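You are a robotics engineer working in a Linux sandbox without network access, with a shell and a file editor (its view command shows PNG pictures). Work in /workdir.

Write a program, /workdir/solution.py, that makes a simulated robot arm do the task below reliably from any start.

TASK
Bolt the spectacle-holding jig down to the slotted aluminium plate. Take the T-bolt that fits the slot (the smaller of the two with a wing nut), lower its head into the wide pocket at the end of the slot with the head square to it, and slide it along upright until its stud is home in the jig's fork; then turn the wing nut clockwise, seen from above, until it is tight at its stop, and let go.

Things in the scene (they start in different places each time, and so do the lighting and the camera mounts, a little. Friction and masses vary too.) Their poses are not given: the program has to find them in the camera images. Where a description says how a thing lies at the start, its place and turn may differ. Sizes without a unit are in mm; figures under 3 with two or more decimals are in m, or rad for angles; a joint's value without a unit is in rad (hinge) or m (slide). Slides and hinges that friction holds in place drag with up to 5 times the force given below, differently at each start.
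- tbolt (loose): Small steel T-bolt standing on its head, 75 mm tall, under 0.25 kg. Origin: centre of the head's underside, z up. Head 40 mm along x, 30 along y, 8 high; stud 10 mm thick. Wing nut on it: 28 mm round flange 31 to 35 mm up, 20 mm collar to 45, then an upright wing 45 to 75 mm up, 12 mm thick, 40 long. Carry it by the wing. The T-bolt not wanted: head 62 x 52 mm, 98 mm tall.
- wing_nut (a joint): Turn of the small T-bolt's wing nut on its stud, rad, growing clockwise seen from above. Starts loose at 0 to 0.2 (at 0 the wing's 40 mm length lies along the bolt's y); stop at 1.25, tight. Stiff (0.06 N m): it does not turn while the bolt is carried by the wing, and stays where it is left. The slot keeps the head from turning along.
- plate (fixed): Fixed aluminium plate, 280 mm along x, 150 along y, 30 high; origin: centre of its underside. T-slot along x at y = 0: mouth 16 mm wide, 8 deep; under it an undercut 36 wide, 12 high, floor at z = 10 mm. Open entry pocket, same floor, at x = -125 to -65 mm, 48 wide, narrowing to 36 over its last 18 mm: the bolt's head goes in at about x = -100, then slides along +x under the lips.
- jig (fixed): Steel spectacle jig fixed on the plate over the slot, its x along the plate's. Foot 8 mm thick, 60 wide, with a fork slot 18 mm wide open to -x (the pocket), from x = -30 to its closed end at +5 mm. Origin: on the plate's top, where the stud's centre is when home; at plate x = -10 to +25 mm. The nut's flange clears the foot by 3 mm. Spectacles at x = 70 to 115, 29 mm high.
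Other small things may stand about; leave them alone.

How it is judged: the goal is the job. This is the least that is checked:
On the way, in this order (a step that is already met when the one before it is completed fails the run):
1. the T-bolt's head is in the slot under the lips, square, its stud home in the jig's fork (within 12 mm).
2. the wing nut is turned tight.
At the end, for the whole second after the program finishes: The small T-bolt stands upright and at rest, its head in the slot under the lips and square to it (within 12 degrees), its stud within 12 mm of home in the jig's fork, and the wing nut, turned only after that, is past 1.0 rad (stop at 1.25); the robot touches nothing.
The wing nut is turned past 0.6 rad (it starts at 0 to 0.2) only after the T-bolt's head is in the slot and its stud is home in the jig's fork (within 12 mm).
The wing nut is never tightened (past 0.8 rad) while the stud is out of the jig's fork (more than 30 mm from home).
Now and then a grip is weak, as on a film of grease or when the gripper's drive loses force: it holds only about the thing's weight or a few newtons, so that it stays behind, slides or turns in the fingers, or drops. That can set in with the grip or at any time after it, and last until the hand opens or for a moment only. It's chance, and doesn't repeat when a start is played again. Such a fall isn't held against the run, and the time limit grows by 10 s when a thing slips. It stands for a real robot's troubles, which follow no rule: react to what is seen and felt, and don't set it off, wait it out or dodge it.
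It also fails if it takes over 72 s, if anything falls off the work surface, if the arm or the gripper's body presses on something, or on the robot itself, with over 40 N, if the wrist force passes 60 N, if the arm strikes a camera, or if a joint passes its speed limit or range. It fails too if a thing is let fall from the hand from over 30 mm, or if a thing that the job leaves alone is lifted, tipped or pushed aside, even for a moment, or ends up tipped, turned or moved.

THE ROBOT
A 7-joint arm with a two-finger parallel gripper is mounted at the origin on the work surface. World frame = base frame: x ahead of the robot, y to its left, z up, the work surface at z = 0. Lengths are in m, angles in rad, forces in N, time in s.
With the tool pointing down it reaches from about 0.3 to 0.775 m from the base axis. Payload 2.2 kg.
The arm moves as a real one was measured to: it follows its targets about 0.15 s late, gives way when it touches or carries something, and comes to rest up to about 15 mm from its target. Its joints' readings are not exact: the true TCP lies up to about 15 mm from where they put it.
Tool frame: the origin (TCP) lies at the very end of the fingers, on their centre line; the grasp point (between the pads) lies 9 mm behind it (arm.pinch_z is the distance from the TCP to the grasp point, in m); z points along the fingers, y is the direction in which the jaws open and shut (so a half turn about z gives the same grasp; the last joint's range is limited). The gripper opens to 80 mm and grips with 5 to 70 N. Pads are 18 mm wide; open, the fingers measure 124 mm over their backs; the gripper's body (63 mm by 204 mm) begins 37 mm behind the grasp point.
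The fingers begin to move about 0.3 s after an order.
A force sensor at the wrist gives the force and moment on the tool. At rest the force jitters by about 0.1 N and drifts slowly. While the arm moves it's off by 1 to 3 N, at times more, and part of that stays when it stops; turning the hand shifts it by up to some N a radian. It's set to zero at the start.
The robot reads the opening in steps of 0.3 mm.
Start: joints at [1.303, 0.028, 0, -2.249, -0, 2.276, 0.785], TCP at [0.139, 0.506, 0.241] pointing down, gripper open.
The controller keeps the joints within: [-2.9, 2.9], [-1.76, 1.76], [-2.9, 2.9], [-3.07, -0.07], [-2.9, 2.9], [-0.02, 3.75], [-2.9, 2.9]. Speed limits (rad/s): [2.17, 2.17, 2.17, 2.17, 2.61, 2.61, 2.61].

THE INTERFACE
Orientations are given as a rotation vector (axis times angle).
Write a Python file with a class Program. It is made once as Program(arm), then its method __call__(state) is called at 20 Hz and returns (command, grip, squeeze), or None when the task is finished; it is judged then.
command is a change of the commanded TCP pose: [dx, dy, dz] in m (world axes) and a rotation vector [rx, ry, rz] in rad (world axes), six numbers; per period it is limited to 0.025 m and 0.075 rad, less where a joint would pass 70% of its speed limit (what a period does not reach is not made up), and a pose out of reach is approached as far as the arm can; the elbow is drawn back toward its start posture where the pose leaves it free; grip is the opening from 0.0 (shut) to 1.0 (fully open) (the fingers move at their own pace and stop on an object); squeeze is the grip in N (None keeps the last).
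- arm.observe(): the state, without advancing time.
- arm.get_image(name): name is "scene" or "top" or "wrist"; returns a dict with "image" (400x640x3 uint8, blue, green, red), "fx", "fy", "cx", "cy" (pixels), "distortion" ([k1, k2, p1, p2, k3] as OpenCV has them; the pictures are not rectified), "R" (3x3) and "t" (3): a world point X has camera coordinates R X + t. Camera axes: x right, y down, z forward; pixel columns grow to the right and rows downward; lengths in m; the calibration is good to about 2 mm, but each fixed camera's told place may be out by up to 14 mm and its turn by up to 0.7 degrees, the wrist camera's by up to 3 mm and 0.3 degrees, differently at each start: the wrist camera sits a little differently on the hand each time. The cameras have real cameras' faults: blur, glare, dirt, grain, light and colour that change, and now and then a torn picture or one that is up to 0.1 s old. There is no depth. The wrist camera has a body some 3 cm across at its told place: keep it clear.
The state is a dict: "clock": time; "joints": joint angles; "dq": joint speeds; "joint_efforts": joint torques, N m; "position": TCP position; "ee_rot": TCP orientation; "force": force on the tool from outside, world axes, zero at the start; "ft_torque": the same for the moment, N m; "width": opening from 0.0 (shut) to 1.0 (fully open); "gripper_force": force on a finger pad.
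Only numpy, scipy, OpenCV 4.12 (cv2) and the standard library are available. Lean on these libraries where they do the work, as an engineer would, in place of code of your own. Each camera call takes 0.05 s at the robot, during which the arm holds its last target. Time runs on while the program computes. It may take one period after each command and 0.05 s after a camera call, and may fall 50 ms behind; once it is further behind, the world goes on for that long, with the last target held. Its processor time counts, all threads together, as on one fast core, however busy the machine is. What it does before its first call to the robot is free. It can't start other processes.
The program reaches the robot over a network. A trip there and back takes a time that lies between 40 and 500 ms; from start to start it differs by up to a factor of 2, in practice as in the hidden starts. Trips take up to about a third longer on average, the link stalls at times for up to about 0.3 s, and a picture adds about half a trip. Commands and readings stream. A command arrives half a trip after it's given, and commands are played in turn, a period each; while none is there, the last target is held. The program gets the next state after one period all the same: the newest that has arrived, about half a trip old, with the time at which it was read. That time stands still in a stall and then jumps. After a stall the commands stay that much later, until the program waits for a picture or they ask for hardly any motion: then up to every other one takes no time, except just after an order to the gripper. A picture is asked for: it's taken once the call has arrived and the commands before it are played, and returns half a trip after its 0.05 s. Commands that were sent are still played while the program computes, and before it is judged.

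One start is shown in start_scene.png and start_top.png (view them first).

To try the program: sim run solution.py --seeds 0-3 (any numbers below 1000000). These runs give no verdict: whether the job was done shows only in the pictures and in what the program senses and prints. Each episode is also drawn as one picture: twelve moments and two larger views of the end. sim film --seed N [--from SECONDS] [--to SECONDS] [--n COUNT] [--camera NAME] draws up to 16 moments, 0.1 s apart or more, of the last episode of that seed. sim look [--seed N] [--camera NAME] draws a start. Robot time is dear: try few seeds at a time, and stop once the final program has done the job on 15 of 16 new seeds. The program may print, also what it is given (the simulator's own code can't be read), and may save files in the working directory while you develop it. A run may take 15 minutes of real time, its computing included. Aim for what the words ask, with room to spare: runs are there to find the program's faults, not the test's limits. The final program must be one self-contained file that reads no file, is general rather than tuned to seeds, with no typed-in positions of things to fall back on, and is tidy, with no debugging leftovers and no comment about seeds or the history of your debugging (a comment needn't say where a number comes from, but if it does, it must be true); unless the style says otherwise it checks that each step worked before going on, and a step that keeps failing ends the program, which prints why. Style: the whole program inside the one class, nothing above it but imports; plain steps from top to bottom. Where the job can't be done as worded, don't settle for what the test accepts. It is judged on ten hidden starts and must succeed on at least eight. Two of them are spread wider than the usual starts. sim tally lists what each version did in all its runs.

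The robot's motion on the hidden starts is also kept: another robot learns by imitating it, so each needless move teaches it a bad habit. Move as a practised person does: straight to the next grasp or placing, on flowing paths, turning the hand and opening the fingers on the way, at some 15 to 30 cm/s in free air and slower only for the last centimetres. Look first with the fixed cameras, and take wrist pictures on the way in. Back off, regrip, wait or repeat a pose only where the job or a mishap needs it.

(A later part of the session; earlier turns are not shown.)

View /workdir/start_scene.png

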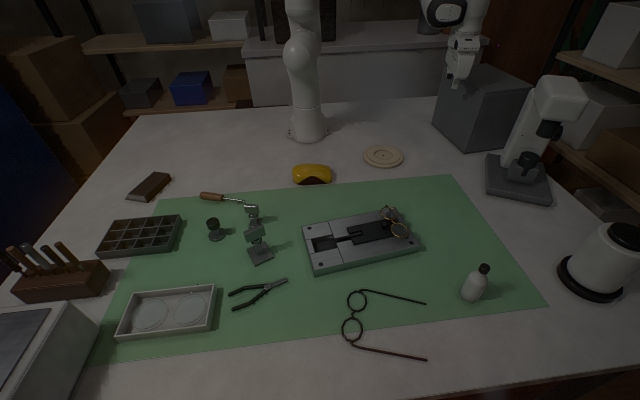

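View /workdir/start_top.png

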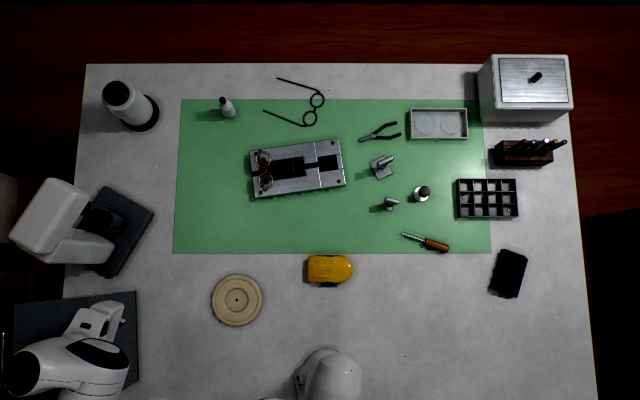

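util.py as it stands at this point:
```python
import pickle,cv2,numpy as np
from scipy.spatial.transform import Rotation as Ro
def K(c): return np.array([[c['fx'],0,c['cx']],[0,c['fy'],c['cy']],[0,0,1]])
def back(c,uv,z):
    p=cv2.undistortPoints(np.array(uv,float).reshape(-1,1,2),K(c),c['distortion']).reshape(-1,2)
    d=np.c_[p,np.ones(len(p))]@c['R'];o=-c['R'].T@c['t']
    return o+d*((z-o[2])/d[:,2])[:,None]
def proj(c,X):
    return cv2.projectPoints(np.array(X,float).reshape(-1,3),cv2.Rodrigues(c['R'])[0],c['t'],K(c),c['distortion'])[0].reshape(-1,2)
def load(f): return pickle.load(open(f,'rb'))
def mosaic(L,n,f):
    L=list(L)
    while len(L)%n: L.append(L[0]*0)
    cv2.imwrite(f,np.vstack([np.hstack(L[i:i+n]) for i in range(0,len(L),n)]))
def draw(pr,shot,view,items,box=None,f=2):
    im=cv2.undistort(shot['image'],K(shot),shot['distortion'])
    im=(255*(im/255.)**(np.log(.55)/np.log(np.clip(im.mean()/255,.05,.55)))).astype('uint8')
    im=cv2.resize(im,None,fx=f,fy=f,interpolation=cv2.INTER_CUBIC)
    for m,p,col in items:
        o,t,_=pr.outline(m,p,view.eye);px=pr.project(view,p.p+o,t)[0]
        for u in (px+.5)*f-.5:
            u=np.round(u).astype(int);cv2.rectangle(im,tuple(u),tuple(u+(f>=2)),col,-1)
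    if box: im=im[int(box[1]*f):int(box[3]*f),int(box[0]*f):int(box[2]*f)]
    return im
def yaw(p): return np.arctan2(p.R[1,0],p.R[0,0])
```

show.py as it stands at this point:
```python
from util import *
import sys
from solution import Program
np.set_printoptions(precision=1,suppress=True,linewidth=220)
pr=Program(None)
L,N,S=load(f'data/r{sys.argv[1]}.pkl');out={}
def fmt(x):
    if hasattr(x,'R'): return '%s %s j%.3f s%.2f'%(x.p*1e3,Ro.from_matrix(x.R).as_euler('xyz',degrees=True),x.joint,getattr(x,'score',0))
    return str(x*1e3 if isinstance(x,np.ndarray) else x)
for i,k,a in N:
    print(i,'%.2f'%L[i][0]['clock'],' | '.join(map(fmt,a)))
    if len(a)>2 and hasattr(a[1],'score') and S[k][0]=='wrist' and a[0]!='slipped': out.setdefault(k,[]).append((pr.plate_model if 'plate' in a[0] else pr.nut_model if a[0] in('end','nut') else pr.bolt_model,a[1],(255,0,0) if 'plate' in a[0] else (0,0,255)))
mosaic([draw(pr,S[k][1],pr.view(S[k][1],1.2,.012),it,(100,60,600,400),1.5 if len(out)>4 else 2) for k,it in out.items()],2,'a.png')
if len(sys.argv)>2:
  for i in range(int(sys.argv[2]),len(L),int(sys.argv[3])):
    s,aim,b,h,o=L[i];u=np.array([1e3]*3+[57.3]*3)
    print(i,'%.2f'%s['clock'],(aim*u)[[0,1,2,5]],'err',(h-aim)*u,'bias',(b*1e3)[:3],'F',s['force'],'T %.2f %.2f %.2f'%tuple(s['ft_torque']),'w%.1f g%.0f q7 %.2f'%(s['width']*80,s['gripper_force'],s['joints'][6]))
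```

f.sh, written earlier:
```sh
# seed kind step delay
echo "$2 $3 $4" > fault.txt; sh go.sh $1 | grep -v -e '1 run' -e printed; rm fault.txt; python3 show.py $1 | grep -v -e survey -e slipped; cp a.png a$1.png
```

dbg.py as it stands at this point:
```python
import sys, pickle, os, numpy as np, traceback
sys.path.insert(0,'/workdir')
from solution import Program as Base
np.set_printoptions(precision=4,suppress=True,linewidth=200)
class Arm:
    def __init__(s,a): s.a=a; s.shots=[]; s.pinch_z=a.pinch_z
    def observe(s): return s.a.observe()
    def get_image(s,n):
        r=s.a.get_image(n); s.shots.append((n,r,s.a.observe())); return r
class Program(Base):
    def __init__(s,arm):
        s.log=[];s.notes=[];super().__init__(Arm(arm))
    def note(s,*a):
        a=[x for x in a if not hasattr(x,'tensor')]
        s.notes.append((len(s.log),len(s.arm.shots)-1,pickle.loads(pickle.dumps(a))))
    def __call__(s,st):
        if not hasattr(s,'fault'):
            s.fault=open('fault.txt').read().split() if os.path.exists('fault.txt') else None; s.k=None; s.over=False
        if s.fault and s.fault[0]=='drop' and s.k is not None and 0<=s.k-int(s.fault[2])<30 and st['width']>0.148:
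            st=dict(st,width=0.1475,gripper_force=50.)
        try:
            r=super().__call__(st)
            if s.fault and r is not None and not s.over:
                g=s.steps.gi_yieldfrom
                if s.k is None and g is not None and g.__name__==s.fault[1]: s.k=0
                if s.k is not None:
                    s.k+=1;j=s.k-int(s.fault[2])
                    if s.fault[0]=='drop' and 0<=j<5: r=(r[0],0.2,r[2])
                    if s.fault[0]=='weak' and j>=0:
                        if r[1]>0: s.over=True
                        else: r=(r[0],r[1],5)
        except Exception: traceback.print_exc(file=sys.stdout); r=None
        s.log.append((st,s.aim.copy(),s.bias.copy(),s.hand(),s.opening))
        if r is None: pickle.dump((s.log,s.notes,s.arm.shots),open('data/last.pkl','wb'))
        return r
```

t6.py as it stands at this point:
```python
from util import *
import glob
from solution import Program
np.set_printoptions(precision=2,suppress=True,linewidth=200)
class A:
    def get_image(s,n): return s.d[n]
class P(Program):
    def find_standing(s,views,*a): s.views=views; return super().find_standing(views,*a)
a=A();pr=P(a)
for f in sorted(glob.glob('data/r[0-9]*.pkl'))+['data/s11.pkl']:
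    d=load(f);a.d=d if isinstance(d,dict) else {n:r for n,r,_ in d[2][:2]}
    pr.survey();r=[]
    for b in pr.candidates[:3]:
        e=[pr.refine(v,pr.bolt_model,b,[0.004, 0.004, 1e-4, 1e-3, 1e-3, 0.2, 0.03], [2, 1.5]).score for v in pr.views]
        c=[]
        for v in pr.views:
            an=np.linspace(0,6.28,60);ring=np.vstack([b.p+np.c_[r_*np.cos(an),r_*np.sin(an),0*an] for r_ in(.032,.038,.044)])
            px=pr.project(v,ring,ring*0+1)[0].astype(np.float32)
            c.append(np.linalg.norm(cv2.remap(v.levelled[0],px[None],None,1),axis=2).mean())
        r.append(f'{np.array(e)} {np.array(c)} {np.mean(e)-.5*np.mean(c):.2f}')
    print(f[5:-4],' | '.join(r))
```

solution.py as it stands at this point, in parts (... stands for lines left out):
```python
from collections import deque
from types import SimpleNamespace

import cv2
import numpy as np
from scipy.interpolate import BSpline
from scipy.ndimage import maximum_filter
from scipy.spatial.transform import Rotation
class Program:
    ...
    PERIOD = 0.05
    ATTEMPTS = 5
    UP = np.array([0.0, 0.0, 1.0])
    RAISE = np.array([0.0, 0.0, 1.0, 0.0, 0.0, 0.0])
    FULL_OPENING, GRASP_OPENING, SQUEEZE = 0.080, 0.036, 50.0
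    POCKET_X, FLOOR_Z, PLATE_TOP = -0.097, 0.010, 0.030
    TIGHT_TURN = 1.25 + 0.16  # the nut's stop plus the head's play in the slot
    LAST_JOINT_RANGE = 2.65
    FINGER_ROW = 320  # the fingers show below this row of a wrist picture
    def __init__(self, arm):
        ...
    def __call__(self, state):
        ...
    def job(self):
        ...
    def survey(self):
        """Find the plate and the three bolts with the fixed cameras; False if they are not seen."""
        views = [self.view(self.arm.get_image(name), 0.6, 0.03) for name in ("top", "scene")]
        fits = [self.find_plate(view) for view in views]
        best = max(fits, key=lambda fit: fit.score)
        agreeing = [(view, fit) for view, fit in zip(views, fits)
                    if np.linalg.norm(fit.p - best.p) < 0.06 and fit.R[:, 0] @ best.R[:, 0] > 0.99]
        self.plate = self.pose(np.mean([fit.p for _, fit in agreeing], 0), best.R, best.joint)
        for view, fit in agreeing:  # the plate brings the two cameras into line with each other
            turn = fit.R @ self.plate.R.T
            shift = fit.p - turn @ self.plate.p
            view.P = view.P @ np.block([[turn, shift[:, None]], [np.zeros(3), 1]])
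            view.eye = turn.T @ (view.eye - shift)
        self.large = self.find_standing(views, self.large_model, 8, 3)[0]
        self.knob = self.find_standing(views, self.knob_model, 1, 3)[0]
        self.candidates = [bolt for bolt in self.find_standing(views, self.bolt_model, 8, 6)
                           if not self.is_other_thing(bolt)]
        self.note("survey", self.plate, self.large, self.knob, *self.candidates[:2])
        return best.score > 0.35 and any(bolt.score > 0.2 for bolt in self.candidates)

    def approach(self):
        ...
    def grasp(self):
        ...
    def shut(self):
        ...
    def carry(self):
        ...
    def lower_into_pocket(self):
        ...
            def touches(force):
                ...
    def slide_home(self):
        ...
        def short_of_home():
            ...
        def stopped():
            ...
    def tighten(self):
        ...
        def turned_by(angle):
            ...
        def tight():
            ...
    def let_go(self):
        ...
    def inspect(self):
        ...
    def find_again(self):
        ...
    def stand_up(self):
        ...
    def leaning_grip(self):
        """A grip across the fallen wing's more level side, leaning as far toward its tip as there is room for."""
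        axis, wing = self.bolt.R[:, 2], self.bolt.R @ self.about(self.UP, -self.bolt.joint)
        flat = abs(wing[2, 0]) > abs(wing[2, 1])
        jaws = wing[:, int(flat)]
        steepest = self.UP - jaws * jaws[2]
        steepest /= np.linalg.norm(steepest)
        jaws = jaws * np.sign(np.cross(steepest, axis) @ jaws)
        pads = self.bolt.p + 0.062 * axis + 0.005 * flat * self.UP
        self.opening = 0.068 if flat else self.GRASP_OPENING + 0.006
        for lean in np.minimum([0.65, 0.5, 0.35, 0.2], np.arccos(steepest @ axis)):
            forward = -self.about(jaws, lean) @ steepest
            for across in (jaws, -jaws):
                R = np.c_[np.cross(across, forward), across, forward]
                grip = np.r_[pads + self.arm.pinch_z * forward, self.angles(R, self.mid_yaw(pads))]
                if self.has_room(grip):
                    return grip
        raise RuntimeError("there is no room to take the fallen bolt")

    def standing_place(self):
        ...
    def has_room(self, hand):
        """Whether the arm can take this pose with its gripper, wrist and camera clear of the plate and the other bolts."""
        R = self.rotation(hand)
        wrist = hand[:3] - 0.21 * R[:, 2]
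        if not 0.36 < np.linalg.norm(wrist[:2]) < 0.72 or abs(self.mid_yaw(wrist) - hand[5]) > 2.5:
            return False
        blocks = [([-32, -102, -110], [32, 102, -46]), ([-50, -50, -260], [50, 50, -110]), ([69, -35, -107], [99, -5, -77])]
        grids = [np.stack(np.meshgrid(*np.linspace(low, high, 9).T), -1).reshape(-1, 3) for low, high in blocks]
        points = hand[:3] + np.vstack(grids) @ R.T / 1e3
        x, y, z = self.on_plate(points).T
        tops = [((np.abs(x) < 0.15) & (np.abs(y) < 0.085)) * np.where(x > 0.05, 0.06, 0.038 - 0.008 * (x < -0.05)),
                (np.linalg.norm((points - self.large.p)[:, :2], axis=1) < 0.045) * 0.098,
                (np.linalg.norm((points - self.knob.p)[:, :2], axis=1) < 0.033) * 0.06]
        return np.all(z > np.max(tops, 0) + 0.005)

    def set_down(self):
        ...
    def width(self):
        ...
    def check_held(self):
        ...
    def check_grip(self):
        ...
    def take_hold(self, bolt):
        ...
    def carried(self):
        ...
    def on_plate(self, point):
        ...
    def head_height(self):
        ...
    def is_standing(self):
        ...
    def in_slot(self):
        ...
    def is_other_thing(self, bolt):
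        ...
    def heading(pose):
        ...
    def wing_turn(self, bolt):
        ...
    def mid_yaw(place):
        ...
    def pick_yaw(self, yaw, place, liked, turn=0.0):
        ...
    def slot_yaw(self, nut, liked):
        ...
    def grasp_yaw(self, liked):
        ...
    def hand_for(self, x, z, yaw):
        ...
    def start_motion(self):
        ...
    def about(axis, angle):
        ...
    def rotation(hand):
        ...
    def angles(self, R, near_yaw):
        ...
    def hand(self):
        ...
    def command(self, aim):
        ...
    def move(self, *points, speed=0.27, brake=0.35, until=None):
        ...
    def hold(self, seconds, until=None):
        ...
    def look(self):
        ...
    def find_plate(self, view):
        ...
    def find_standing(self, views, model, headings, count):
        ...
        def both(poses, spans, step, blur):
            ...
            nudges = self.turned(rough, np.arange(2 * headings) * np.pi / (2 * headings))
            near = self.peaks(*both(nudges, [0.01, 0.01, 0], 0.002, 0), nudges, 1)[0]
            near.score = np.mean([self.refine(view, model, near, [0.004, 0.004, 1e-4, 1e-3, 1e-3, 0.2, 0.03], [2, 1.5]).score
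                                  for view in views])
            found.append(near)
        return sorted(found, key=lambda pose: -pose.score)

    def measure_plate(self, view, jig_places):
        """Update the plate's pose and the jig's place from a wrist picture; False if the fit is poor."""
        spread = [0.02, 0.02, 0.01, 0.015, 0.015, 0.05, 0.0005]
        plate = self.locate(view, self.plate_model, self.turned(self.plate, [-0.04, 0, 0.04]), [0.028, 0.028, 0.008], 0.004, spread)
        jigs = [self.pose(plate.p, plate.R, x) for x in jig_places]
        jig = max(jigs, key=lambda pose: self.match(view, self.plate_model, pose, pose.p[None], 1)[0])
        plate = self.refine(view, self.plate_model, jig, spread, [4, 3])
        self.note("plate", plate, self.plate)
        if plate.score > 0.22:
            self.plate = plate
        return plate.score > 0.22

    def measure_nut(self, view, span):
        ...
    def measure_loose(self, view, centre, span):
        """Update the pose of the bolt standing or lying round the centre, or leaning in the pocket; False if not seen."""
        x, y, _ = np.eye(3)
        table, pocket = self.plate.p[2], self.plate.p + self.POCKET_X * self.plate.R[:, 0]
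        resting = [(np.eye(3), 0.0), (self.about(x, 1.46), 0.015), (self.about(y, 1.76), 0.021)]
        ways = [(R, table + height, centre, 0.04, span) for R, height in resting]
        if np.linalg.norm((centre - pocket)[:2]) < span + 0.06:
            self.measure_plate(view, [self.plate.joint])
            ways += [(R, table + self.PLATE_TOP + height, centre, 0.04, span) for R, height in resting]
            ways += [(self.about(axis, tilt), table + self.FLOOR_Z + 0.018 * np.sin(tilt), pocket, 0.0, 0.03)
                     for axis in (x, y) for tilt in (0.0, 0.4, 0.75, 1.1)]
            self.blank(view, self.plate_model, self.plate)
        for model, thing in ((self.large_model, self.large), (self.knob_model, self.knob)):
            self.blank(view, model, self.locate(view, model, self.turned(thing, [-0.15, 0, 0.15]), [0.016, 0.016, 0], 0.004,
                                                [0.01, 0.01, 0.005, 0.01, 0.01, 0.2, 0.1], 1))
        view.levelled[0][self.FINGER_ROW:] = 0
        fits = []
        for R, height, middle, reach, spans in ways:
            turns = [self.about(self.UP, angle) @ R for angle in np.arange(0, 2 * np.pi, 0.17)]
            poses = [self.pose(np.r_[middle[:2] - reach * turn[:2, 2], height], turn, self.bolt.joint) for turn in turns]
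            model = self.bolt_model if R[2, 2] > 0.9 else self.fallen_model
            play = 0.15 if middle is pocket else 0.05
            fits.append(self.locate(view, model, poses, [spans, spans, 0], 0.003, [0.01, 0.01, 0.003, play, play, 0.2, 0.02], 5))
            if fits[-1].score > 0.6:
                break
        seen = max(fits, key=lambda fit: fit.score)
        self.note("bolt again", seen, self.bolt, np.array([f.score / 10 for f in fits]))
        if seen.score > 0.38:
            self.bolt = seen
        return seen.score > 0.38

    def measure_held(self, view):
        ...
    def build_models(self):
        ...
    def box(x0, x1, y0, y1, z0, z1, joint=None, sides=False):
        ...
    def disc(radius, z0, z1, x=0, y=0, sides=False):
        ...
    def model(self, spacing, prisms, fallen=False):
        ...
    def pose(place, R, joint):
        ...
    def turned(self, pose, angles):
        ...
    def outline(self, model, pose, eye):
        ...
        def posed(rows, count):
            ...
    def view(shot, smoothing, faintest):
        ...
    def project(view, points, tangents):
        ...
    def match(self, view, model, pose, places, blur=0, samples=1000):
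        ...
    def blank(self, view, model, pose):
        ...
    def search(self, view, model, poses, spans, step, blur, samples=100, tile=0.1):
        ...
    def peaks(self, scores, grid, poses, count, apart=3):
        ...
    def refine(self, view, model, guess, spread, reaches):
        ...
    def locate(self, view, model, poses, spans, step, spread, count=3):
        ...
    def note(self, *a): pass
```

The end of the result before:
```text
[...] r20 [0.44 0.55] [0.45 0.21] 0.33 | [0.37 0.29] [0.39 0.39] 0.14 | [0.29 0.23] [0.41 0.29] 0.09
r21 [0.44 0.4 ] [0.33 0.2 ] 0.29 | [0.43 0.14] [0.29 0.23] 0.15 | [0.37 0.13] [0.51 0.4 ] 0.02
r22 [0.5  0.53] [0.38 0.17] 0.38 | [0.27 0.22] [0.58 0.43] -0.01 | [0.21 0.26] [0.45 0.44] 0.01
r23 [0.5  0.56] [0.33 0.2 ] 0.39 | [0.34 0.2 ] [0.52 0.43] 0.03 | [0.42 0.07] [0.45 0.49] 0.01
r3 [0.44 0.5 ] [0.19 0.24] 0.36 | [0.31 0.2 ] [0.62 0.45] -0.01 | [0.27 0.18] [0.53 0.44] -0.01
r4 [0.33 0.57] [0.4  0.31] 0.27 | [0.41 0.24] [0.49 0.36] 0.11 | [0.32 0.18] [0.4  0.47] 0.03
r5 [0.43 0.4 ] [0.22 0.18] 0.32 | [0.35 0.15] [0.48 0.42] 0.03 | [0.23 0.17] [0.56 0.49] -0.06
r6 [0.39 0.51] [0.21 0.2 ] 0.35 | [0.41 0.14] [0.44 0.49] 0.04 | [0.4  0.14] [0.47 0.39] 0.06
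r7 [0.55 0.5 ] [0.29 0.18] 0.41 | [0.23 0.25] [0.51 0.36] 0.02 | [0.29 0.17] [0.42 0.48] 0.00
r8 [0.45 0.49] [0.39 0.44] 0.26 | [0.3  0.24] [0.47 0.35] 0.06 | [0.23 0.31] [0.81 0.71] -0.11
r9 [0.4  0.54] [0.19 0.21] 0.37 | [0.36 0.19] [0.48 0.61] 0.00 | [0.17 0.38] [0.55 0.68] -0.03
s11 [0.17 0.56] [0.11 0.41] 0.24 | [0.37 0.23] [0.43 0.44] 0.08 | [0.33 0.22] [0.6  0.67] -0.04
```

```bash
cd /workdir; python3 - <<'E'
s=open('solution.py').read()
def rep(a,b):
    global s
    assert a in s,a
    s=s.replace(a,b)
def between(a,b,new):
    global s
    i=s.index(a);j=s.index(b,i);s=s[:i]+new+s[j:]
between("        self.candidates = [bolt for","        self.note(\"survey",'''        bolts = [bolt for bolt in self.find_standing(views, self.bolt_model, 8, 8) if not self.is_other_thing(bolt)]
        self.candidates = sorted(bolts, key=lambda bolt: 0.5 * self.clutter(views, bolt.p) - bolt.score)
''')
rep("    def measure_plate(",'''    def clutter(self, views, place):
        """How busy the pictures are on a ring round a place; a bolt stands free, a false match in a tray does not."""
        angle = np.linspace(0, 2 * np.pi, 60)
        ring = np.vstack([place + radius * np.c_[np.cos(angle), np.sin(angle), 0 * angle] for radius in (0.032, 0.038, 0.044)])
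        pixels = [self.project(view, ring, ring)[0][None].astype(np.float32) for view in views]
        return np.mean([np.linalg.norm(cv2.remap(view.levelled[0], at, None, cv2.INTER_LINEAR), axis=2)
                        for view, at in zip(views, pixels)])

    def measure_plate(''')
between("        for lean in np.minimum","        raise RuntimeError(\"there is no room to take",'''        leans = np.minimum([0.65, 0.5, 0.35], np.arccos(steepest @ axis))
        rolls = [0] if flat else [0, 0.2, -0.2, 0.35, -0.35]
        for roll, twist, lean, side in product(rolls, [0, 0.2, -0.2, 0.4, -0.4], leans, [1, -1]):
            forward = -self.about(jaws, lean) @ steepest
            R = np.c_[np.cross(side * jaws, forward), side * jaws, forward]
            R = self.about(steepest, twist) @ self.about(np.cross(jaws, steepest), roll) @ R
            grip = np.r_[pads + self.arm.pinch_z * R[:, 2], self.angles(R, self.mid_yaw(pads))]
            if self.has_room(grip):
                return grip
''')
rep("from types import","from itertools import product\nfrom types import")
rep("for axis in (x, y) for tilt in (0.0, 0.4, 0.75, 1.1)]","for axis, tilt in ((x, 0.0), (x, 0.45), (x, 0.93), (y, 0.4), (y, 0.8), (y, 1.15))]")
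rep("            if fits[-1].score > 0.6:\n                break\n","""            wing = self.on_plate(fits[-1].p + 0.06 * fits[-1].R[:, 2])
            if np.all(np.abs(wing) < [0.14, 0.075, self.PLATE_TOP + 0.004]):
                fits[-1].score = 0  # the wing cannot be inside the plate
            if fits[-1].score > 0.58:
                break
""")
rep("seen.score > 0.38:","seen.score > 0.44:");rep("seen.score > 0.38\n","seen.score > 0.44\n")
rep("0.36 < np.linalg.norm(wrist[:2]) < 0.72","0.33 < np.linalg.norm(wrist[:2]) < 0.77")
open('solution.py','w').write(s)
d=open('dbg.py').read()
d=d.replace("0<=s.k-int(s.fault[2])<30 and st['width']>0.148:\n            st=dict(st,width=0.1475,gripper_force=50.)","0<=s.k-int(s.fault[2])<20 and st['width']>0.15:\n            s.lost=getattr(s,'lost',0)+1;st=dict(st,width=0.1475 if s.lost<2 else 0.05,gripper_force=50.)")
open('dbg.py','w').write(d)
E
cat > t7.py <<'E'
from util import *
import glob,collections
from solution import Program
class A: pinch_z=.0088
pr=Program(A());rng=np.random.default_rng(0);C=collections.Counter();x,y,_=np.eye(3)
for f in sorted(glob.glob('data/r[0-9]*.pkl')):
    a=load(f)[1][0][2]
    if a[0]!='survey': continue
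    pr.plate,pr.large,pr.knob,b=a[1:5]
    for k in range(6):
        u=rng.uniform(0,1)**1.5;c=b.p*(1-u)+u*(pr.plate.p-.1*pr.plate.R[:,0])+np.r_[rng.normal(0,.02,2),0]
        R,h=[(pr.about(x,1.46),.015),(pr.about(y,1.76),.021)][k%2];R=pr.about(pr.UP,rng.uniform(0,6.3))@R
        if min(np.linalg.norm(c-t.p) for t in(pr.large,pr.knob))<.06: continue
        on=np.all(abs(pr.on_plate(c)[:2])<[.14,.075])
        if not on and np.all(abs(pr.on_plate(c)[:2])<[.17,.1]): continue
        pr.bolt=pr.pose(np.r_[c[:2]-.04*R[:2,2],h+.03*on],R,.1)
        try:
            g=pr.leaning_grip();pr.aim=g;pr.state={'position':g[:3],'ee_rot':Ro.from_matrix(pr.rotation(g)).as_rotvec()}
            pr.take_hold(pr.bolt);pr.standing_place();C[k%2,'ok']+=1
        except RuntimeError as e: C[k%2,str(e)]+=1
print(C)
E
python3 t7.py; sh f.sh 20 drop carry 12; sh f.sh 22 drop lower_into_pocket 1; sh f.sh 24 drop carry 30
```

```text
Counter({(0, 'ok'): 40, (1, 'ok'): 30, (1, 'there is no room to take the fallen bolt'): 13, (0, 'there is no room to take the fallen bolt'): 12})
seed 20: ran (19.52 s, 4.22 s of it while the program computed)
  peaks (forces smoothed over 0.04 s; joint_speed as a share of its limit): {'wrist_N': 3.49, 'joint_speed': 0.4}
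    10.3 s: the bolt is not between the fingers.
    11.8 s: there is no room to take the fallen bolt.
    13.9 s: there is no room to take the fallen bolt.
    15.8 s: there is no room to take the fallen bolt.
    17.4 s: there is no room to take the fallen bolt.
    Stopped after 5 attempts: there is no room to take the fallen bolt.
seed 20 drawn, picture: /workdir/pics/film_45_20.png
90 6.34 bolt | [ 590.1 -302.8    4. ] [-0.2  0.9 64.3] j0.113 s0.71 | [ 595. -302.    0.] [ 0.   0.  67.5] j0.100 s0.49
131 9.03 held | [-1.7  0.8 60.5] [179.1  -0.1 -96.5] j0.113 s0.00 | [ 2.3 -1.3 -0.5  2.9  8.9  3.4]
177 11.32 bolt again | [ 612.2 -302.    18.5] [83.8 -1.2 73. ] j0.110 s0.59 | [ 589.2 -297.3  111.5] [-2.9  0.  64.6] j0.113 s0.00 | [29.9 59.1]
195 13.39 bolt again | [ 610.6 -301.1   18.5] [84.3  0.4 76.4] j0.106 s0.45 | [ 612.2 -302.    18.5] [83.8 -1.2 73. ] j0.110 s0.59 | [31.1 45.1 39.1]
202 15.35 bolt again | [ 610.7 -301.    18.4] [83.8  1.2 72.3] j0.111 s0.60 | [ 610.6 -301.1   18.5] [84.3  0.4 76.4] j0.106 s0.45 | [32.1 59.8]
209 16.88 bolt again | [ 610.4 -301.4   18. ] [83.8  1.1 72.6] j0.117 s0.59 | [ 610.7 -301.    18.4] [83.8  1.2 72.3] j0.111 s0.60 | [33.4 59.1]
seed 22: ran (28.77 s, 1.8 s of it while the program computed)
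  peaks (forces smoothed over 0.04 s; joint_speed as a share of its limit): {'wrist_N': 13.22, 'joint_speed': 0.4}
    13.1 s: the bolt is not between the fingers.
    Done: the T-bolt is home and tight.
seed 22 drawn, picture: /workdir/pics/film_46_22.png
85 6.34 bolt | [ 595.7 -336.     1.7] [ -0.2   0.3 138.3] j0.027 s0.72 | [ 590. -323.    0.] [  0.    0.  146.2] j0.100 s0.52
131 9.48 held | [-0.3 -2.8 54.1] [179.5  -0.  -91.5] j0.027 s0.00 | [ 3.1 -1.8 -0.9  2.4  9.6  6.2]
186 12.21 plate | [515.7  -6.6   2.5] [ 0.3  0.4 94. ] j0.007 s0.53 | [513.3 -11.5   1.7] [-0.  -0.  94.8] j0.007 s0.00
186 12.21 inhand | [ 517.  -110.2   50. ] [ 0.3 -0.2 94.7] j0.022 s0.45 | [ 518.5 -106.7   48.8] [ 0.2  0.1 94.6] j0.027 s0.00
217 14.54 plate | [515.2  -8.5   2.2] [ 0.2  0.2 93.9] j0.007 s0.78 | [515.7  -6.6   2.5] [ 0.3  0.4 94. ] j0.007 s0.53
217 14.54 bolt again | [ 520.8 -103.3    5.3] [  1.4   0.7 -89.9] j0.021 s0.59 | [ 517.3 -110.3   50.1] [ 0.3  0.1 94.3] j0.022 s0.00 | [58.6]
271 18.18 held | [-1.2 -2.1 62.1] [-178.4    0.    88.8] j0.021 s0.00 | [ 2.9 -1.   1.1 -6.3  2.4  4.7]
343 21.80 home | [13.2  0.9  3.4] | True
400 24.65 tight | 1.448103562738609 | True
437 26.48 plate | [516.1  -4.9   4.7] [-0.6  0.5 94.4] j0.007 s0.49 | [515.2  -8.5   2.2] [ 0.2  0.2 93.9] j0.007 s0.78
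437 26.48 nut | [515.5   2.2  14.6] [  -0.8    1.4 -170.5] j0.021 s0.55 | [514.6  10.3   5.6] [   1.7   -0.7 -172.3] j0.021 s0.00
437 26.48 end | [515.5   2.2  14.6] [  -0.8    1.4 -170.5] j0.021 s0.55 | [ 7.1 -0.1 10. ] | 1.5023119853894185
seed 24: ran (47.54 s, 6.4 s of it while the program computed)
  peaks (forces smoothed over 0.04 s; joint_speed as a share of its limit): {'wrist_N': 14.07, 'joint_speed': 0.5}
    10.3 s: the bolt is not between the fingers.
    Done: the T-bolt is home and tight.
seed 24 drawn, picture: /workdir/pics/film_47_24.png
79 5.55 bolt | [ 613.4 -230.3    1.9] [ -0.1   0.3 131.6] j0.083 s0.75 | [ 613. -210.    0.] [  0.   0. 135.] j0.100 s0.48
118 7.90 held | [-0.8 -0.5 61.6] [179.6  -0.  -94.7] j0.083 s0.00 | [ 1.8 -0.3  0.6  4.6  8.4  9.8]
188 11.78 plate | [560.1  67.6   1.8] [ 0.2 -0.6 88.3] j0.007 s0.72 | [549.5  63.5   1.9] [ 0.   0.  90.6] j0.007 s0.00
188 11.78 bolt again | [545.1 -29.6  27.1] [54.2  1.2 85.6] j0.084 s0.53 | [556.1 -59.6  45.7] [ 1.3 -0.8 99.2] j0.083 s0.00 | [27.3  0.  22.5 26.8 30.2 23.5 20.3 34.2 53.3 26.6 25.  24.5]
273 18.88 bolt close | [539.5 -35.6  29.7] [54.2  2.3 86. ] j0.089 s0.69 | [545.1 -29.6  27.1] [54.2  1.2 85.6] j0.084 s0.53 | [ 589.9  -32.7   56.4    6.7  655.1 2985.9]
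361 23.64 held | [17.6 -1.3 50.6] [-163.4    1.5   85.1] j0.089 s0.00 | [-0.1  0.3  0.2  0.6 -0.2 -0.1]
361 23.64 stand | [ 608.8    1.9   84.5  -46.5 -287.7 2981.5]
500 30.59 plate | [555.7  62.1   3.2] [-0.9  0.5 89.2] j0.007 s0.64 | [560.1  67.6   1.8] [ 0.2 -0.6 88.3] j0.007 s0.72
500 30.59 bolt again | [610.5  -5.6  31.5] [  1.9  -0.2 -92.5] j0.089 s0.48 | [606.7   0.6  32.7] [-0.2  0.2 86.1] j0.089 s0.00 | [36.3 35.1  0.  47.7 29.9 22.1 26.1 22.5 23.  25.7 16.1 14.2]
544 35.73 held | [ 2.8 -1.1 56. ] [-177.6    0.2  -95.1] j0.089 s0.00 | [ 5.3  0.4  1.   1.2  8.9 -2.7]
566 36.82 plate | [556.   63.3   2.3] [-0.8  0.9 89.4] j0.011 s0.43 | [555.7  62.1   3.2] [-0.9  0.5 89.2] j0.007 s0.64
566 36.82 inhand | [546.6 -35.   53.9] [ -0.2  -0.2 -90.9] j0.070 s0.61 | [549.5 -33.1  49.9] [  0.5   0.1 -91.1] j0.089 s0.00
591 38.56 floor | [-94.7   2.3  11. ]
648 41.40 home | [11.3 -1.6 12.5] | True
700 44.00 tight | 1.4555873170025284 | True
732 45.59 plate | [554.7  66.4   4.2] [ 0.3  0.5 89.3] j0.011 s0.48 | [556.   63.3   2.3] [-0.8  0.9 89.4] j0.011 s0.43
732 45.59 nut | [555.4  78.2  14.1] [   0.8    1.6 -168.2] j0.070 s0.69 | [554.6  79.9  15. ] [   2.3   -0.4 -172.9] j0.070 s0.00
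732 45.59 end | [555.4  78.2  14.1] [   0.8    1.6 -168.2] j0.070 s0.69 | [11.8 -0.5 10.1] | 1.422313978535885
```

View /workdir/pics/film_47_24.png

```bash
cd /workdir; python3 show.py 22 235 6 | awk '/err/ && $1<345'; echo; python3 show.py 24 190 8 | awk '/err/ && $1<550'
```

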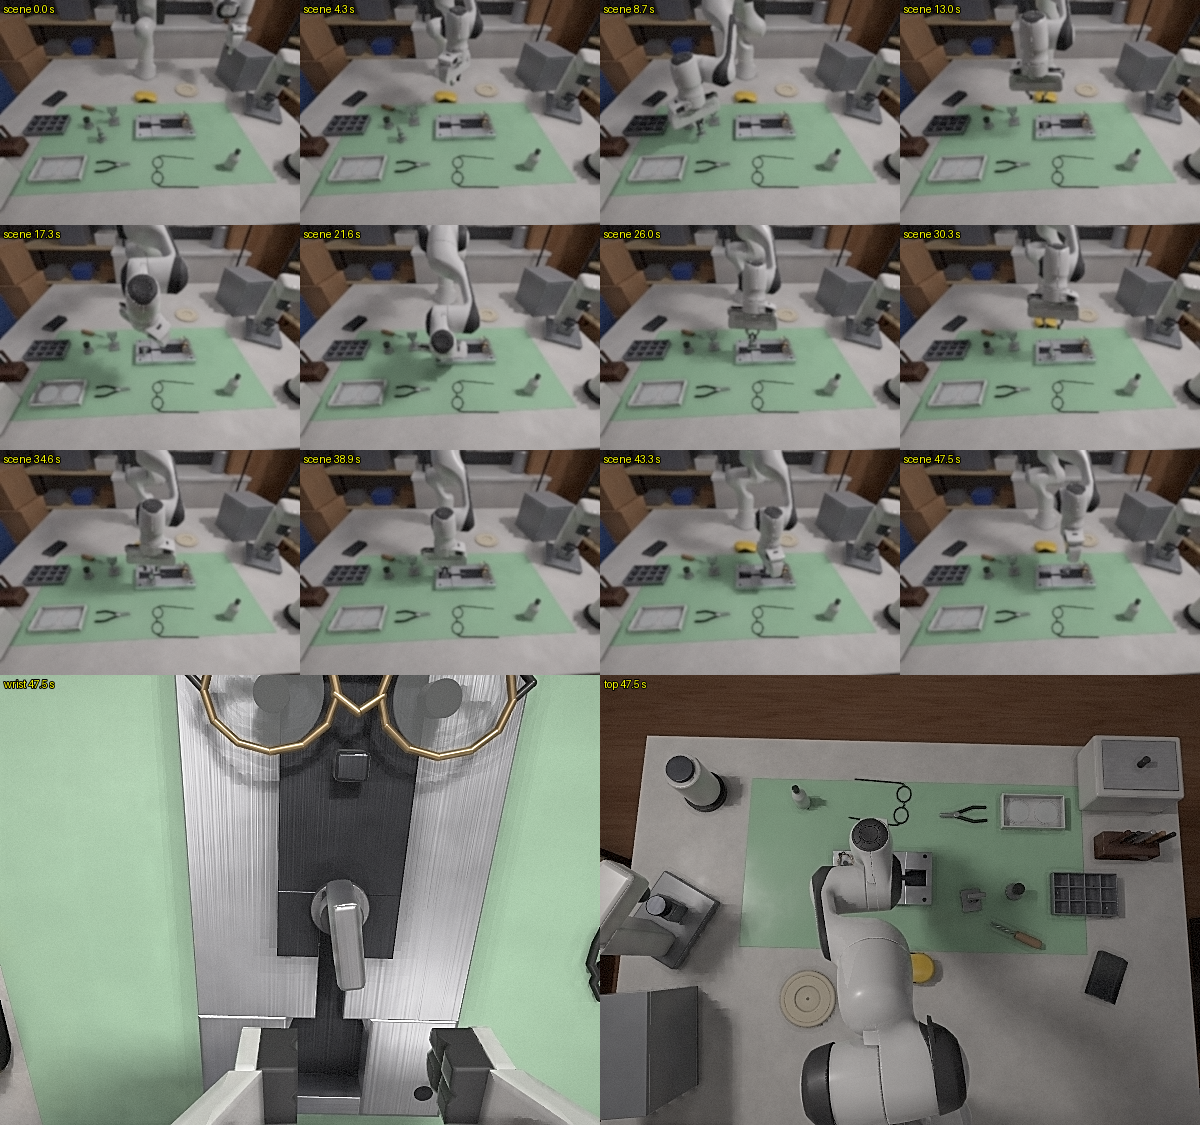

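```text
235 16.37 [ 519.2 -104.    88.4   -1.1] err [ 5.7 -0.8 90.3  0.1  1.9  1.6] bias [-2.1  0.5  1.4] F [ 0.2 -0.7  0.4] T -0.00 -0.04 -0.01 w35.9 g0 q7 0.58
241 16.70 [ 519.2 -104.    68.3   -1.1] err [-1.9 -0.3 54.8 -0.1  2.4  0.3] bias [-1.7  0.5  1.4] F [-0.5  1.   0.4] T 0.01 -0.07 -0.01 w35.9 g0 q7 0.60
247 16.98 [ 519.2 -104.    66.3   -1.1] err [-1.2 -0.9 25.8 -0.2  2.1  0.3] bias [-1.4  0.6  1.4] F [-0.3 -0.5 -0.4] T 0.02 -0.06 0.00 w35.9 g0 q7 0.60
253 17.27 [ 519.2 -104.    66.3   -1.1] err [-0.3 -1.1  3.9 -0.4  1.5  0.3] bias [-1.1  0.9  1.4] F [-0.3  0.1 -0.3] T 0.01 -0.03 0.01 w35.9 g0 q7 0.60
259 17.60 [ 519.2 -104.    66.3   -1.1] err [ 1.8 -1.5  1.5 -0.4  0.9  0.3] bias [-1.4  1.4  1.3] F [-0.2  0.2  0.1] T 0.05 -0.04 -0.00 w35.9 g0 q7 0.60
265 17.88 [ 519.2 -104.    66.3   -1.1] err [ 2.9 -1.5  1.7 -0.4  0.5  0.3] bias [-2.2  1.8  0.9] F [-0.2  0.1  0.2] T 0.01 -0.02 0.02 w35.9 g0 q7 0.60
271 18.18 [ 519.7 -103.5   66.3   -0.8] err [ 2.4 -1.5  1.1 -0.3 -0.  -0. ] bias [-2.9  2.2  0.5] F [-0.9  0.1  2.2] T -0.13 0.11 -0.03 w11.8 g48 q7 0.60
277 18.48 [521.5 -89.6  66.2   1.1] err [  0.9 -15.5   1.1  -0.1  -1.1  -2. ] bias [-2.8  2.2  0.6] F [-0.8  0.3  3.6] T 0.00 0.24 0.01 w11.8 g50 q7 0.60
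283 18.75 [521.5 -73.5  66.2   1.8] err [  1.  -31.6   1.2  -0.   -1.5  -2.8] bias [-2.7  2.2  1.1] F [-0.9 -0.8  4.4] T -0.31 0.29 0.01 w11.8 g50 q7 0.60
289 19.08 [521.  -57.1  66.1   2.3] err [  3.5 -35.7   1.2   0.4  -1.8  -2.1] bias [-3.1  2.   1.7] F [-5.6 -5.4  7.4] T -1.58 1.44 0.09 w11.8 g50 q7 0.60
295 19.40 [520.3 -40.6  66.    2.5] err [  2.4 -47.1   1.2   0.4  -1.7  -1.7] bias [-4.   0.9  2.6] F [-4.7 -9.4  4.8] T -2.44 1.11 -0.03 w11.8 g50 q7 0.60
301 19.69 [519.4 -24.2  66.    2.6] err [  1.7 -41.4   1.4   0.5  -1.5  -0.9] bias [-5.1  0.6  3.8] F [-7.3 -3.   7.5] T -0.97 1.68 0.10 w11.8 g50 q7 0.63
307 19.98 [518.4  -8.6  65.9   2.7] err [  1.6 -42.3   1.5   0.5  -1.4  -0.7] bias [-6.   0.5  4.6] F [-6.2 -3.4  5.7] T -0.96 1.50 0.08 w11.8 g50 q7 0.65
313 20.31 [517.8   0.5  65.9   2.7] err [  0.7 -32.9   1.6   0.6  -1.2  -0.6] bias [-6.8  0.4  5.4] F [-6.1 -2.8  4.6] T -0.81 1.28 0.04 w11.8 g50 q7 0.69
319 20.55 [517.6   3.3  65.9   2.7] err [ -0.2 -21.7   1.6   0.7  -1.1  -0.6] bias [-7.2  0.4  5.8] F [-4.7 -2.2  3.9] T -0.70 1.09 0.02 w11.8 g50 q7 0.71
325 20.88 [517.4   6.3  65.9   2.7] err [ -1.2 -10.7   1.7   0.7  -1.   -0.6] bias [-7.4  0.4  6. ] F [-4.1 -1.6  2.4] T -0.52 0.83 0.01 w11.8 g50 q7 0.74
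331 21.21 [517.2   9.3  65.8   2.7] err [-1.3 -9.5  1.7  0.7 -1.  -0.5] bias [-7.5  0.4  6. ] F [-3.2 -1.6  2. ] T -0.44 0.74 0.01 w11.8 g50 q7 0.75
337 21.49 [517.   12.3  65.8   2.7] err [ -1.3 -10.3   1.7   0.7  -1.   -0.6] bias [-7.4  0.3  6. ] F [-2.9 -3.9  1.4] T -0.99 0.61 0.01 w11.8 g50 q7 0.75
343 21.80 [516.8  14.8  65.8   2.3] err [ -1.1 -12.6   1.7   0.7  -1.   -0.3] bias [-7.3 -0.1  6. ] F [-2.6 -5.5  1.5] T -1.37 0.59 0.04 w11.8 g50 q7 0.75

190 14.73 [587.5 -61.8 211.8  -1.9] err [-5.1  0.5  1.  -0.3 -1.1 -4. ] bias [ 0.7 -1.3  2.1] F [ 0.1  0.2 -0. ] T 0.03 0.00 0.00 w35.9 g0 q7 0.77
198 15.12 [592.4 -58.2 211.7  19.8] err [ -9.9  -2.5   2.1  -0.3  -5.2 -23.3] bias [ 2.4 -1.3  1.6] F [0.5 0.3 0.2] T 0.02 0.00 -0.02 w36.3 g0 q7 0.73
206 15.53 [598.5 -53.6 211.   47.3] err [-10.1  -2.8   2.7   0.   -6.6 -30.1] bias [ 3.2 -1.3  0.7] F [0.3 0.2 0.3] T -0.01 -0.11 -0.01 w42.0 g0 q7 0.38
214 15.90 [604.7 -49.1 209.6  74.7] err [ -9.3  -3.3   1.6   0.2  -7.2 -33. ] bias [ 3.2 -1.3  0.5] F [ 0.4 -0.7  0.2] T -0.03 -0.25 -0.01 w42.0 g0 q7 -0.02
222 16.32 [610.9 -44.5 207.1 102.1] err [ -9.1  -2.7   2.2   0.2  -6.8 -31.4] bias [ 3.2 -1.3  0.5] F [ 0.5  0.6 -0.8] T -0.05 -0.41 -0.01 w42.0 g0 q7 -0.50
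230 16.73 [617.1 -40.  202.9 129.6] err [ -8.9  -2.6   3.5   0.2  -6.5 -30.7] bias [ 3.2 -1.3  0.5] F [-0.8  0.   0.5] T -0.07 -0.55 -0.00 w42.0 g0 q7 -0.96
238 17.13 [623.1 -35.5 194.8 156.2] err [ -8.4  -2.6   7.2  -0.   -6.1 -29.8] bias [ 3.2 -1.3  0.5] F [-0.5 -0.   0.1] T -0.08 -0.73 0.00 w42.0 g0 q7 -1.42
246 17.53 [626.4 -33.1 180.5 170.8] err [ -4.5  -1.8  13.5   0.   -3.3 -17.7] bias [ 3.2 -1.3  0.5] F [ 0.2  0.9 -0.2] T -0.06 -0.86 -0.00 w42.0 g0 q7 -1.87
254 17.93 [626.5 -33.1 125.6 171.1] err [ 3.4  0.4 52.9  0.7  0.3 -2.2] bias [ 2.8 -1.3  0.5] F [0.6 0.2 0.6] T -0.07 -0.91 -0.01 w42.0 g0 q7 -2.15
262 18.33 [626.5 -33.1 104.  171.1] err [ 1.6 -1.  20.4  0.1  2.4 -0.6] bias [ 1.5 -1.3  0.5] F [-0.2  0.1 -1.2] T -0.09 -1.03 -0.01 w42.0 g0 q7 -2.18
270 18.73 [626.5 -33.1 104.  171.1] err [ 4.4 -1.4 -1.5 -0.7  1.8 -0.4] bias [ 0.4 -0.7  0.7] F [0.6 0.1 0.2] T -0.07 -0.98 -0.00 w42.0 g0 q7 -2.19
278 19.47 [617.8 -35.   96.7 171.1] err [14.8  1.2  5.8 -0.5  0.9 -0.2] bias [-2.1 -0.6  1. ] F [ 0.2 -0.1  0. ] T -0.07 -0.95 -0.01 w42.0 g0 q7 -2.20
286 19.88 [606.5 -36.7  85.5 171.1] err [18.4  1.1  7.8 -0.4  0.7 -0.1] bias [-3.5 -0.6  1. ] F [ 0.2 -0.1  0.3] T -0.08 -0.98 -0.01 w42.0 g0 q7 -2.21
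294 20.29 [596.  -37.4  73.5 171.1] err [15.2 -0.2  8.9 -0.3  0.6  0. ] bias [-3.5 -0.6  1. ] F [ 0.3 -0.2  0.1] T -0.08 -0.97 0.00 w42.0 g0 q7 -2.22
302 20.67 [587.5 -37.6  63.  171.1] err [13.2 -0.9  8.  -0.2  0.5  0. ] bias [-3.5 -0.3  1. ] F [ 0.4 -0.1  0.2] T -0.08 -0.96 0.02 w42.0 g0 q7 -2.22
310 21.09 [584.4 -37.6  59.  171.1] err [ 6.7 -1.   1.3 -0.1  0.3  0. ] bias [-3.5  0.1  1. ] F [0.4 0.1 0. ] T -0.06 -0.96 -0.00 w42.0 g0 q7 -2.23
318 21.48 [584.4 -37.6  59.  171.1] err [ 3.1 -0.8 -1.9 -0.1  0.1  0. ] bias [-3.5  0.3  1.4] F [ 0.2 -0.1 -0.2] T -0.08 -0.96 0.01 w42.0 g0 q7 -2.23
326 21.89 [584.4 -37.6  59.  171.1] err [ 2.7 -0.7 -1.9 -0.1  0.   0. ] bias [-4.1  0.6  2.1] F [ 0.2  0.  -0.1] T -0.07 -0.94 0.01 w42.0 g0 q7 -2.23
334 22.29 [584.4 -37.6  59.  171.1] err [ 2.7 -0.4 -1.1 -0.1 -0.   0. ] bias [-5.2  0.8  2.7] F [ 0.4  0.  -0. ] T -0.07 -0.95 -0.01 w42.0 g0 q7 -2.23
342 22.67 [584.4 -37.6  59.  171.1] err [ 1.8 -0.2 -0.5 -0.   0.   0. ] bias [-6.1  0.9  3. ] F [ 0.3  0.2 -0.1] T -0.08 -0.96 -0.00 w42.0 g0 q7 -2.23
350 23.08 [584.4 -37.6  59.  171.1] err [ 0.7 -0.   0.  -0.   0.   0. ] bias [-6.5  0.9  3. ] F [ 0.3  0.2 -0.2] T -0.06 -0.93 0.01 w42.0 g0 q7 -2.23
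358 23.48 [584.4 -37.6  59.  171.1] err [-0.   0.   0.2 -0.   0.   0. ] bias [-6.6  0.9  3. ] F [ 0.2  0.1 -0.1] T -0.06 -0.95 0.01 w27.3 g0 q7 -2.24
366 23.89 [584.6 -37.3  90.4 171.1] err [ -0.4  -0.1 -31.2   0.    0.4  -0. ] bias [-6.6  0.8  2.9] F [0.5 0.3 0.1] T -0.06 -0.97 -0.01 w11.8 g49 q7 -2.24
374 24.29 [587.9 -31.9 163.5 171.1] err [ -2.2  -5.6 -79.9   0.3   6.4   0.1] bias [-6.5  0.8  2.9] F [ 1.1  0.1 -4.3] T -0.11 -1.31 0.01 w11.8 g49 q7 -2.24
382 24.69 [596.2 -18.5 191.8 171. ] err [ -9.9 -12.9 -24.5   0.9  18.4   0.5] bias [-6.5  0.8  2.9] F [ 0.4 -0.6 -0.9] T -0.08 -0.94 0.02 w11.8 g49 q7 -2.24
390 25.09 [604.9  -4.5 187.4 170.9] err [-10.4 -13.5   2.9   1.1  20.8   1.9] bias [-6.5  0.8  2.9] F [ 0.3 -0.6 -1.6] T -0.05 -0.48 0.03 w11.8 g49 q7 -2.23
398 25.47 [608.8   1.9 161.5 170.8] err [-10.   -4.8  21.2   1.5  11.3   1.1] bias [-6.5  0.8  2.9] F [-0.4 -0.5 -2.1] T -0.02 0.12 0.01 w11.8 g49 q7 -2.19
406 25.88 [608.8   1.9 113.3 170.8] err [-10.4   1.4  49.3   0.7   0.9   0.2] bias [-5.8  0.6  2.9] F [-0.2  0.3 -0.9] T 0.00 0.48 -0.00 w11.8 g49 q7 -2.11
414 26.29 [608.8   1.9  99.5 170.8] err [-10.5   0.5  11.1   0.7   0.6  -0.1] bias [-2.7  0.4  2.9] F [-0.5 -0.5 -2.6] T 0.01 0.53 0.01 w11.8 g49 q7 -2.09
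422 26.68 [608.8   1.9  99.5 170.8] err [-5.6  0.4 -0.3  0.5  0.3 -0.1] bias [0.1 0.2 3. ] F [ 0.4  0.  -1.9] T 0.00 0.50 0.01 w11.8 g49 q7 -2.09
430 27.08 [608.8   1.9  94.7 170.8] err [-2.8  0.3  5.6  0.3  0.1 -0. ] bias [1.6 0.  2.9] F [ 0.   0.  -2.1] T 0.03 0.51 0.01 w11.8 g49 q7 -2.09
438 27.49 [608.8   1.9  89.9 170.8] err [-1.6  0.1  5.3  0.1  0.1  0. ] bias [ 2.5 -0.   2.9] F [-0.  -0.2 -2.1] T 0.02 0.51 0.01 w11.8 g49 q7 -2.09
446 27.88 [608.8   1.9  85.1 170.8] err [-0.6 -0.1  5.4 -0.   0.1  0.1] bias [ 2.8 -0.   2.9] F [-0.2 -0.3 -1.4] T 0.03 0.52 0.00 w11.8 g49 q7 -2.08
454 28.29 [608.8   1.9  82.1 170.8] err [ 1.  -0.   8.  -0.1 -0.3  0.2] bias [2.7 0.  2.9] F [-0.6  0.4  2.7] T -0.05 0.38 -0.00 w11.8 g49 q7 -2.08
462 28.66 [608.8   1.9  82.1 170.8] err [ 1.6  0.1  7.9 -0.1 -0.5  0.2] bias [ 2.1 -0.   2.1] F [-0.9  0.4  4.5] T -0.07 0.32 -0.00 w11.8 g49 q7 -2.08
470 29.08 [602.2   2.9 111.5 170.8] err [  7.1  -1.4 -27.9  -0.2  -0.1   0.2] bias [1.9 0.1 1.5] F [ 0.3  0.2 -0. ] T 0.01 0.39 0.00 w35.9 g0 q7 -2.08
478 29.48 [600.2   3.3 141.3 170.8] err [ 12.9  -0.6 -41.6  -0.1  -1.4   0.3] bias [1.1 0.1 1.5] F [ 0.8  0.1 -0.7] T 0.04 0.40 -0.00 w35.9 g0 q7 -2.08
486 29.88 [591.    4.2 201.6 170.8] err [ 12.6  -0.9 -62.4  -1.1  -8.6   0. ] bias [0.7 0.1 1.5] F [-0.2  0.  -0.5] T 0.01 0.50 -0.01 w35.9 g0 q7 -2.08
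494 30.28 [577.    5.5 211.8 170.8] err [ 19.4  -4.1 -18.7  -3.  -13.5  -1.4] bias [0.3 0.5 1.5] F [ 0.1 -0.4  1.7] T 0.01 0.25 -0.01 w35.9 g0 q7 -2.09
502 33.61 [583.    3.5 205.6 171.1] err [-11.5   1.4   6.   -1.2  -1.   -1.4] bias [1.6 0.6 1.1] F [ 0.2 -0.1 -0.1] T -0.01 -0.00 -0.00 w35.9 g0 q7 -2.15
510 34.02 [608.6  -5.3 147.1 172.4] err [-31.1   7.8  60.8  -1.   -0.9  -2.1] bias [3.3 0.6 1.1] F [-0.9  0.   1.1] T -0.02 0.03 0.00 w35.9 g0 q7 -2.17
518 34.42 [608.6  -5.3  99.4 172.4] err [-1.4 -1.7 46.2 -0.6  1.7 -0.5] bias [3.3 0.9 1.1] F [ 0.6 -1.1 -0. ] T -0.06 -0.12 0.01 w35.9 g0 q7 -2.23
526 34.83 [608.6  -5.3  86.4 172.4] err [ 0.9 -0.5 13.3 -0.3  1.8 -0.3] bias [3.2 1.2 1.1] F [0.2 0.  0.1] T -0.04 -0.09 0.02 w35.9 g0 q7 -2.24
534 35.22 [608.6  -5.3  86.4 172.4] err [ 3.2 -0.2  0.3 -0.1  1.1 -0.3] bias [2.4 1.3 1.1] F [0.1 0.2 0. ] T -0.06 -0.07 -0.01 w35.9 g0 q7 -2.24
542 35.62 [608.6  -5.3  86.4 172.4] err [ 5.1  0.   1.   0.   0.6 -0.2] bias [0.6 1.3 0.9] F [0.2 0.5 0.4] T 0.09 -0.06 -0.00 w20.4 g0 q7 -2.24
```

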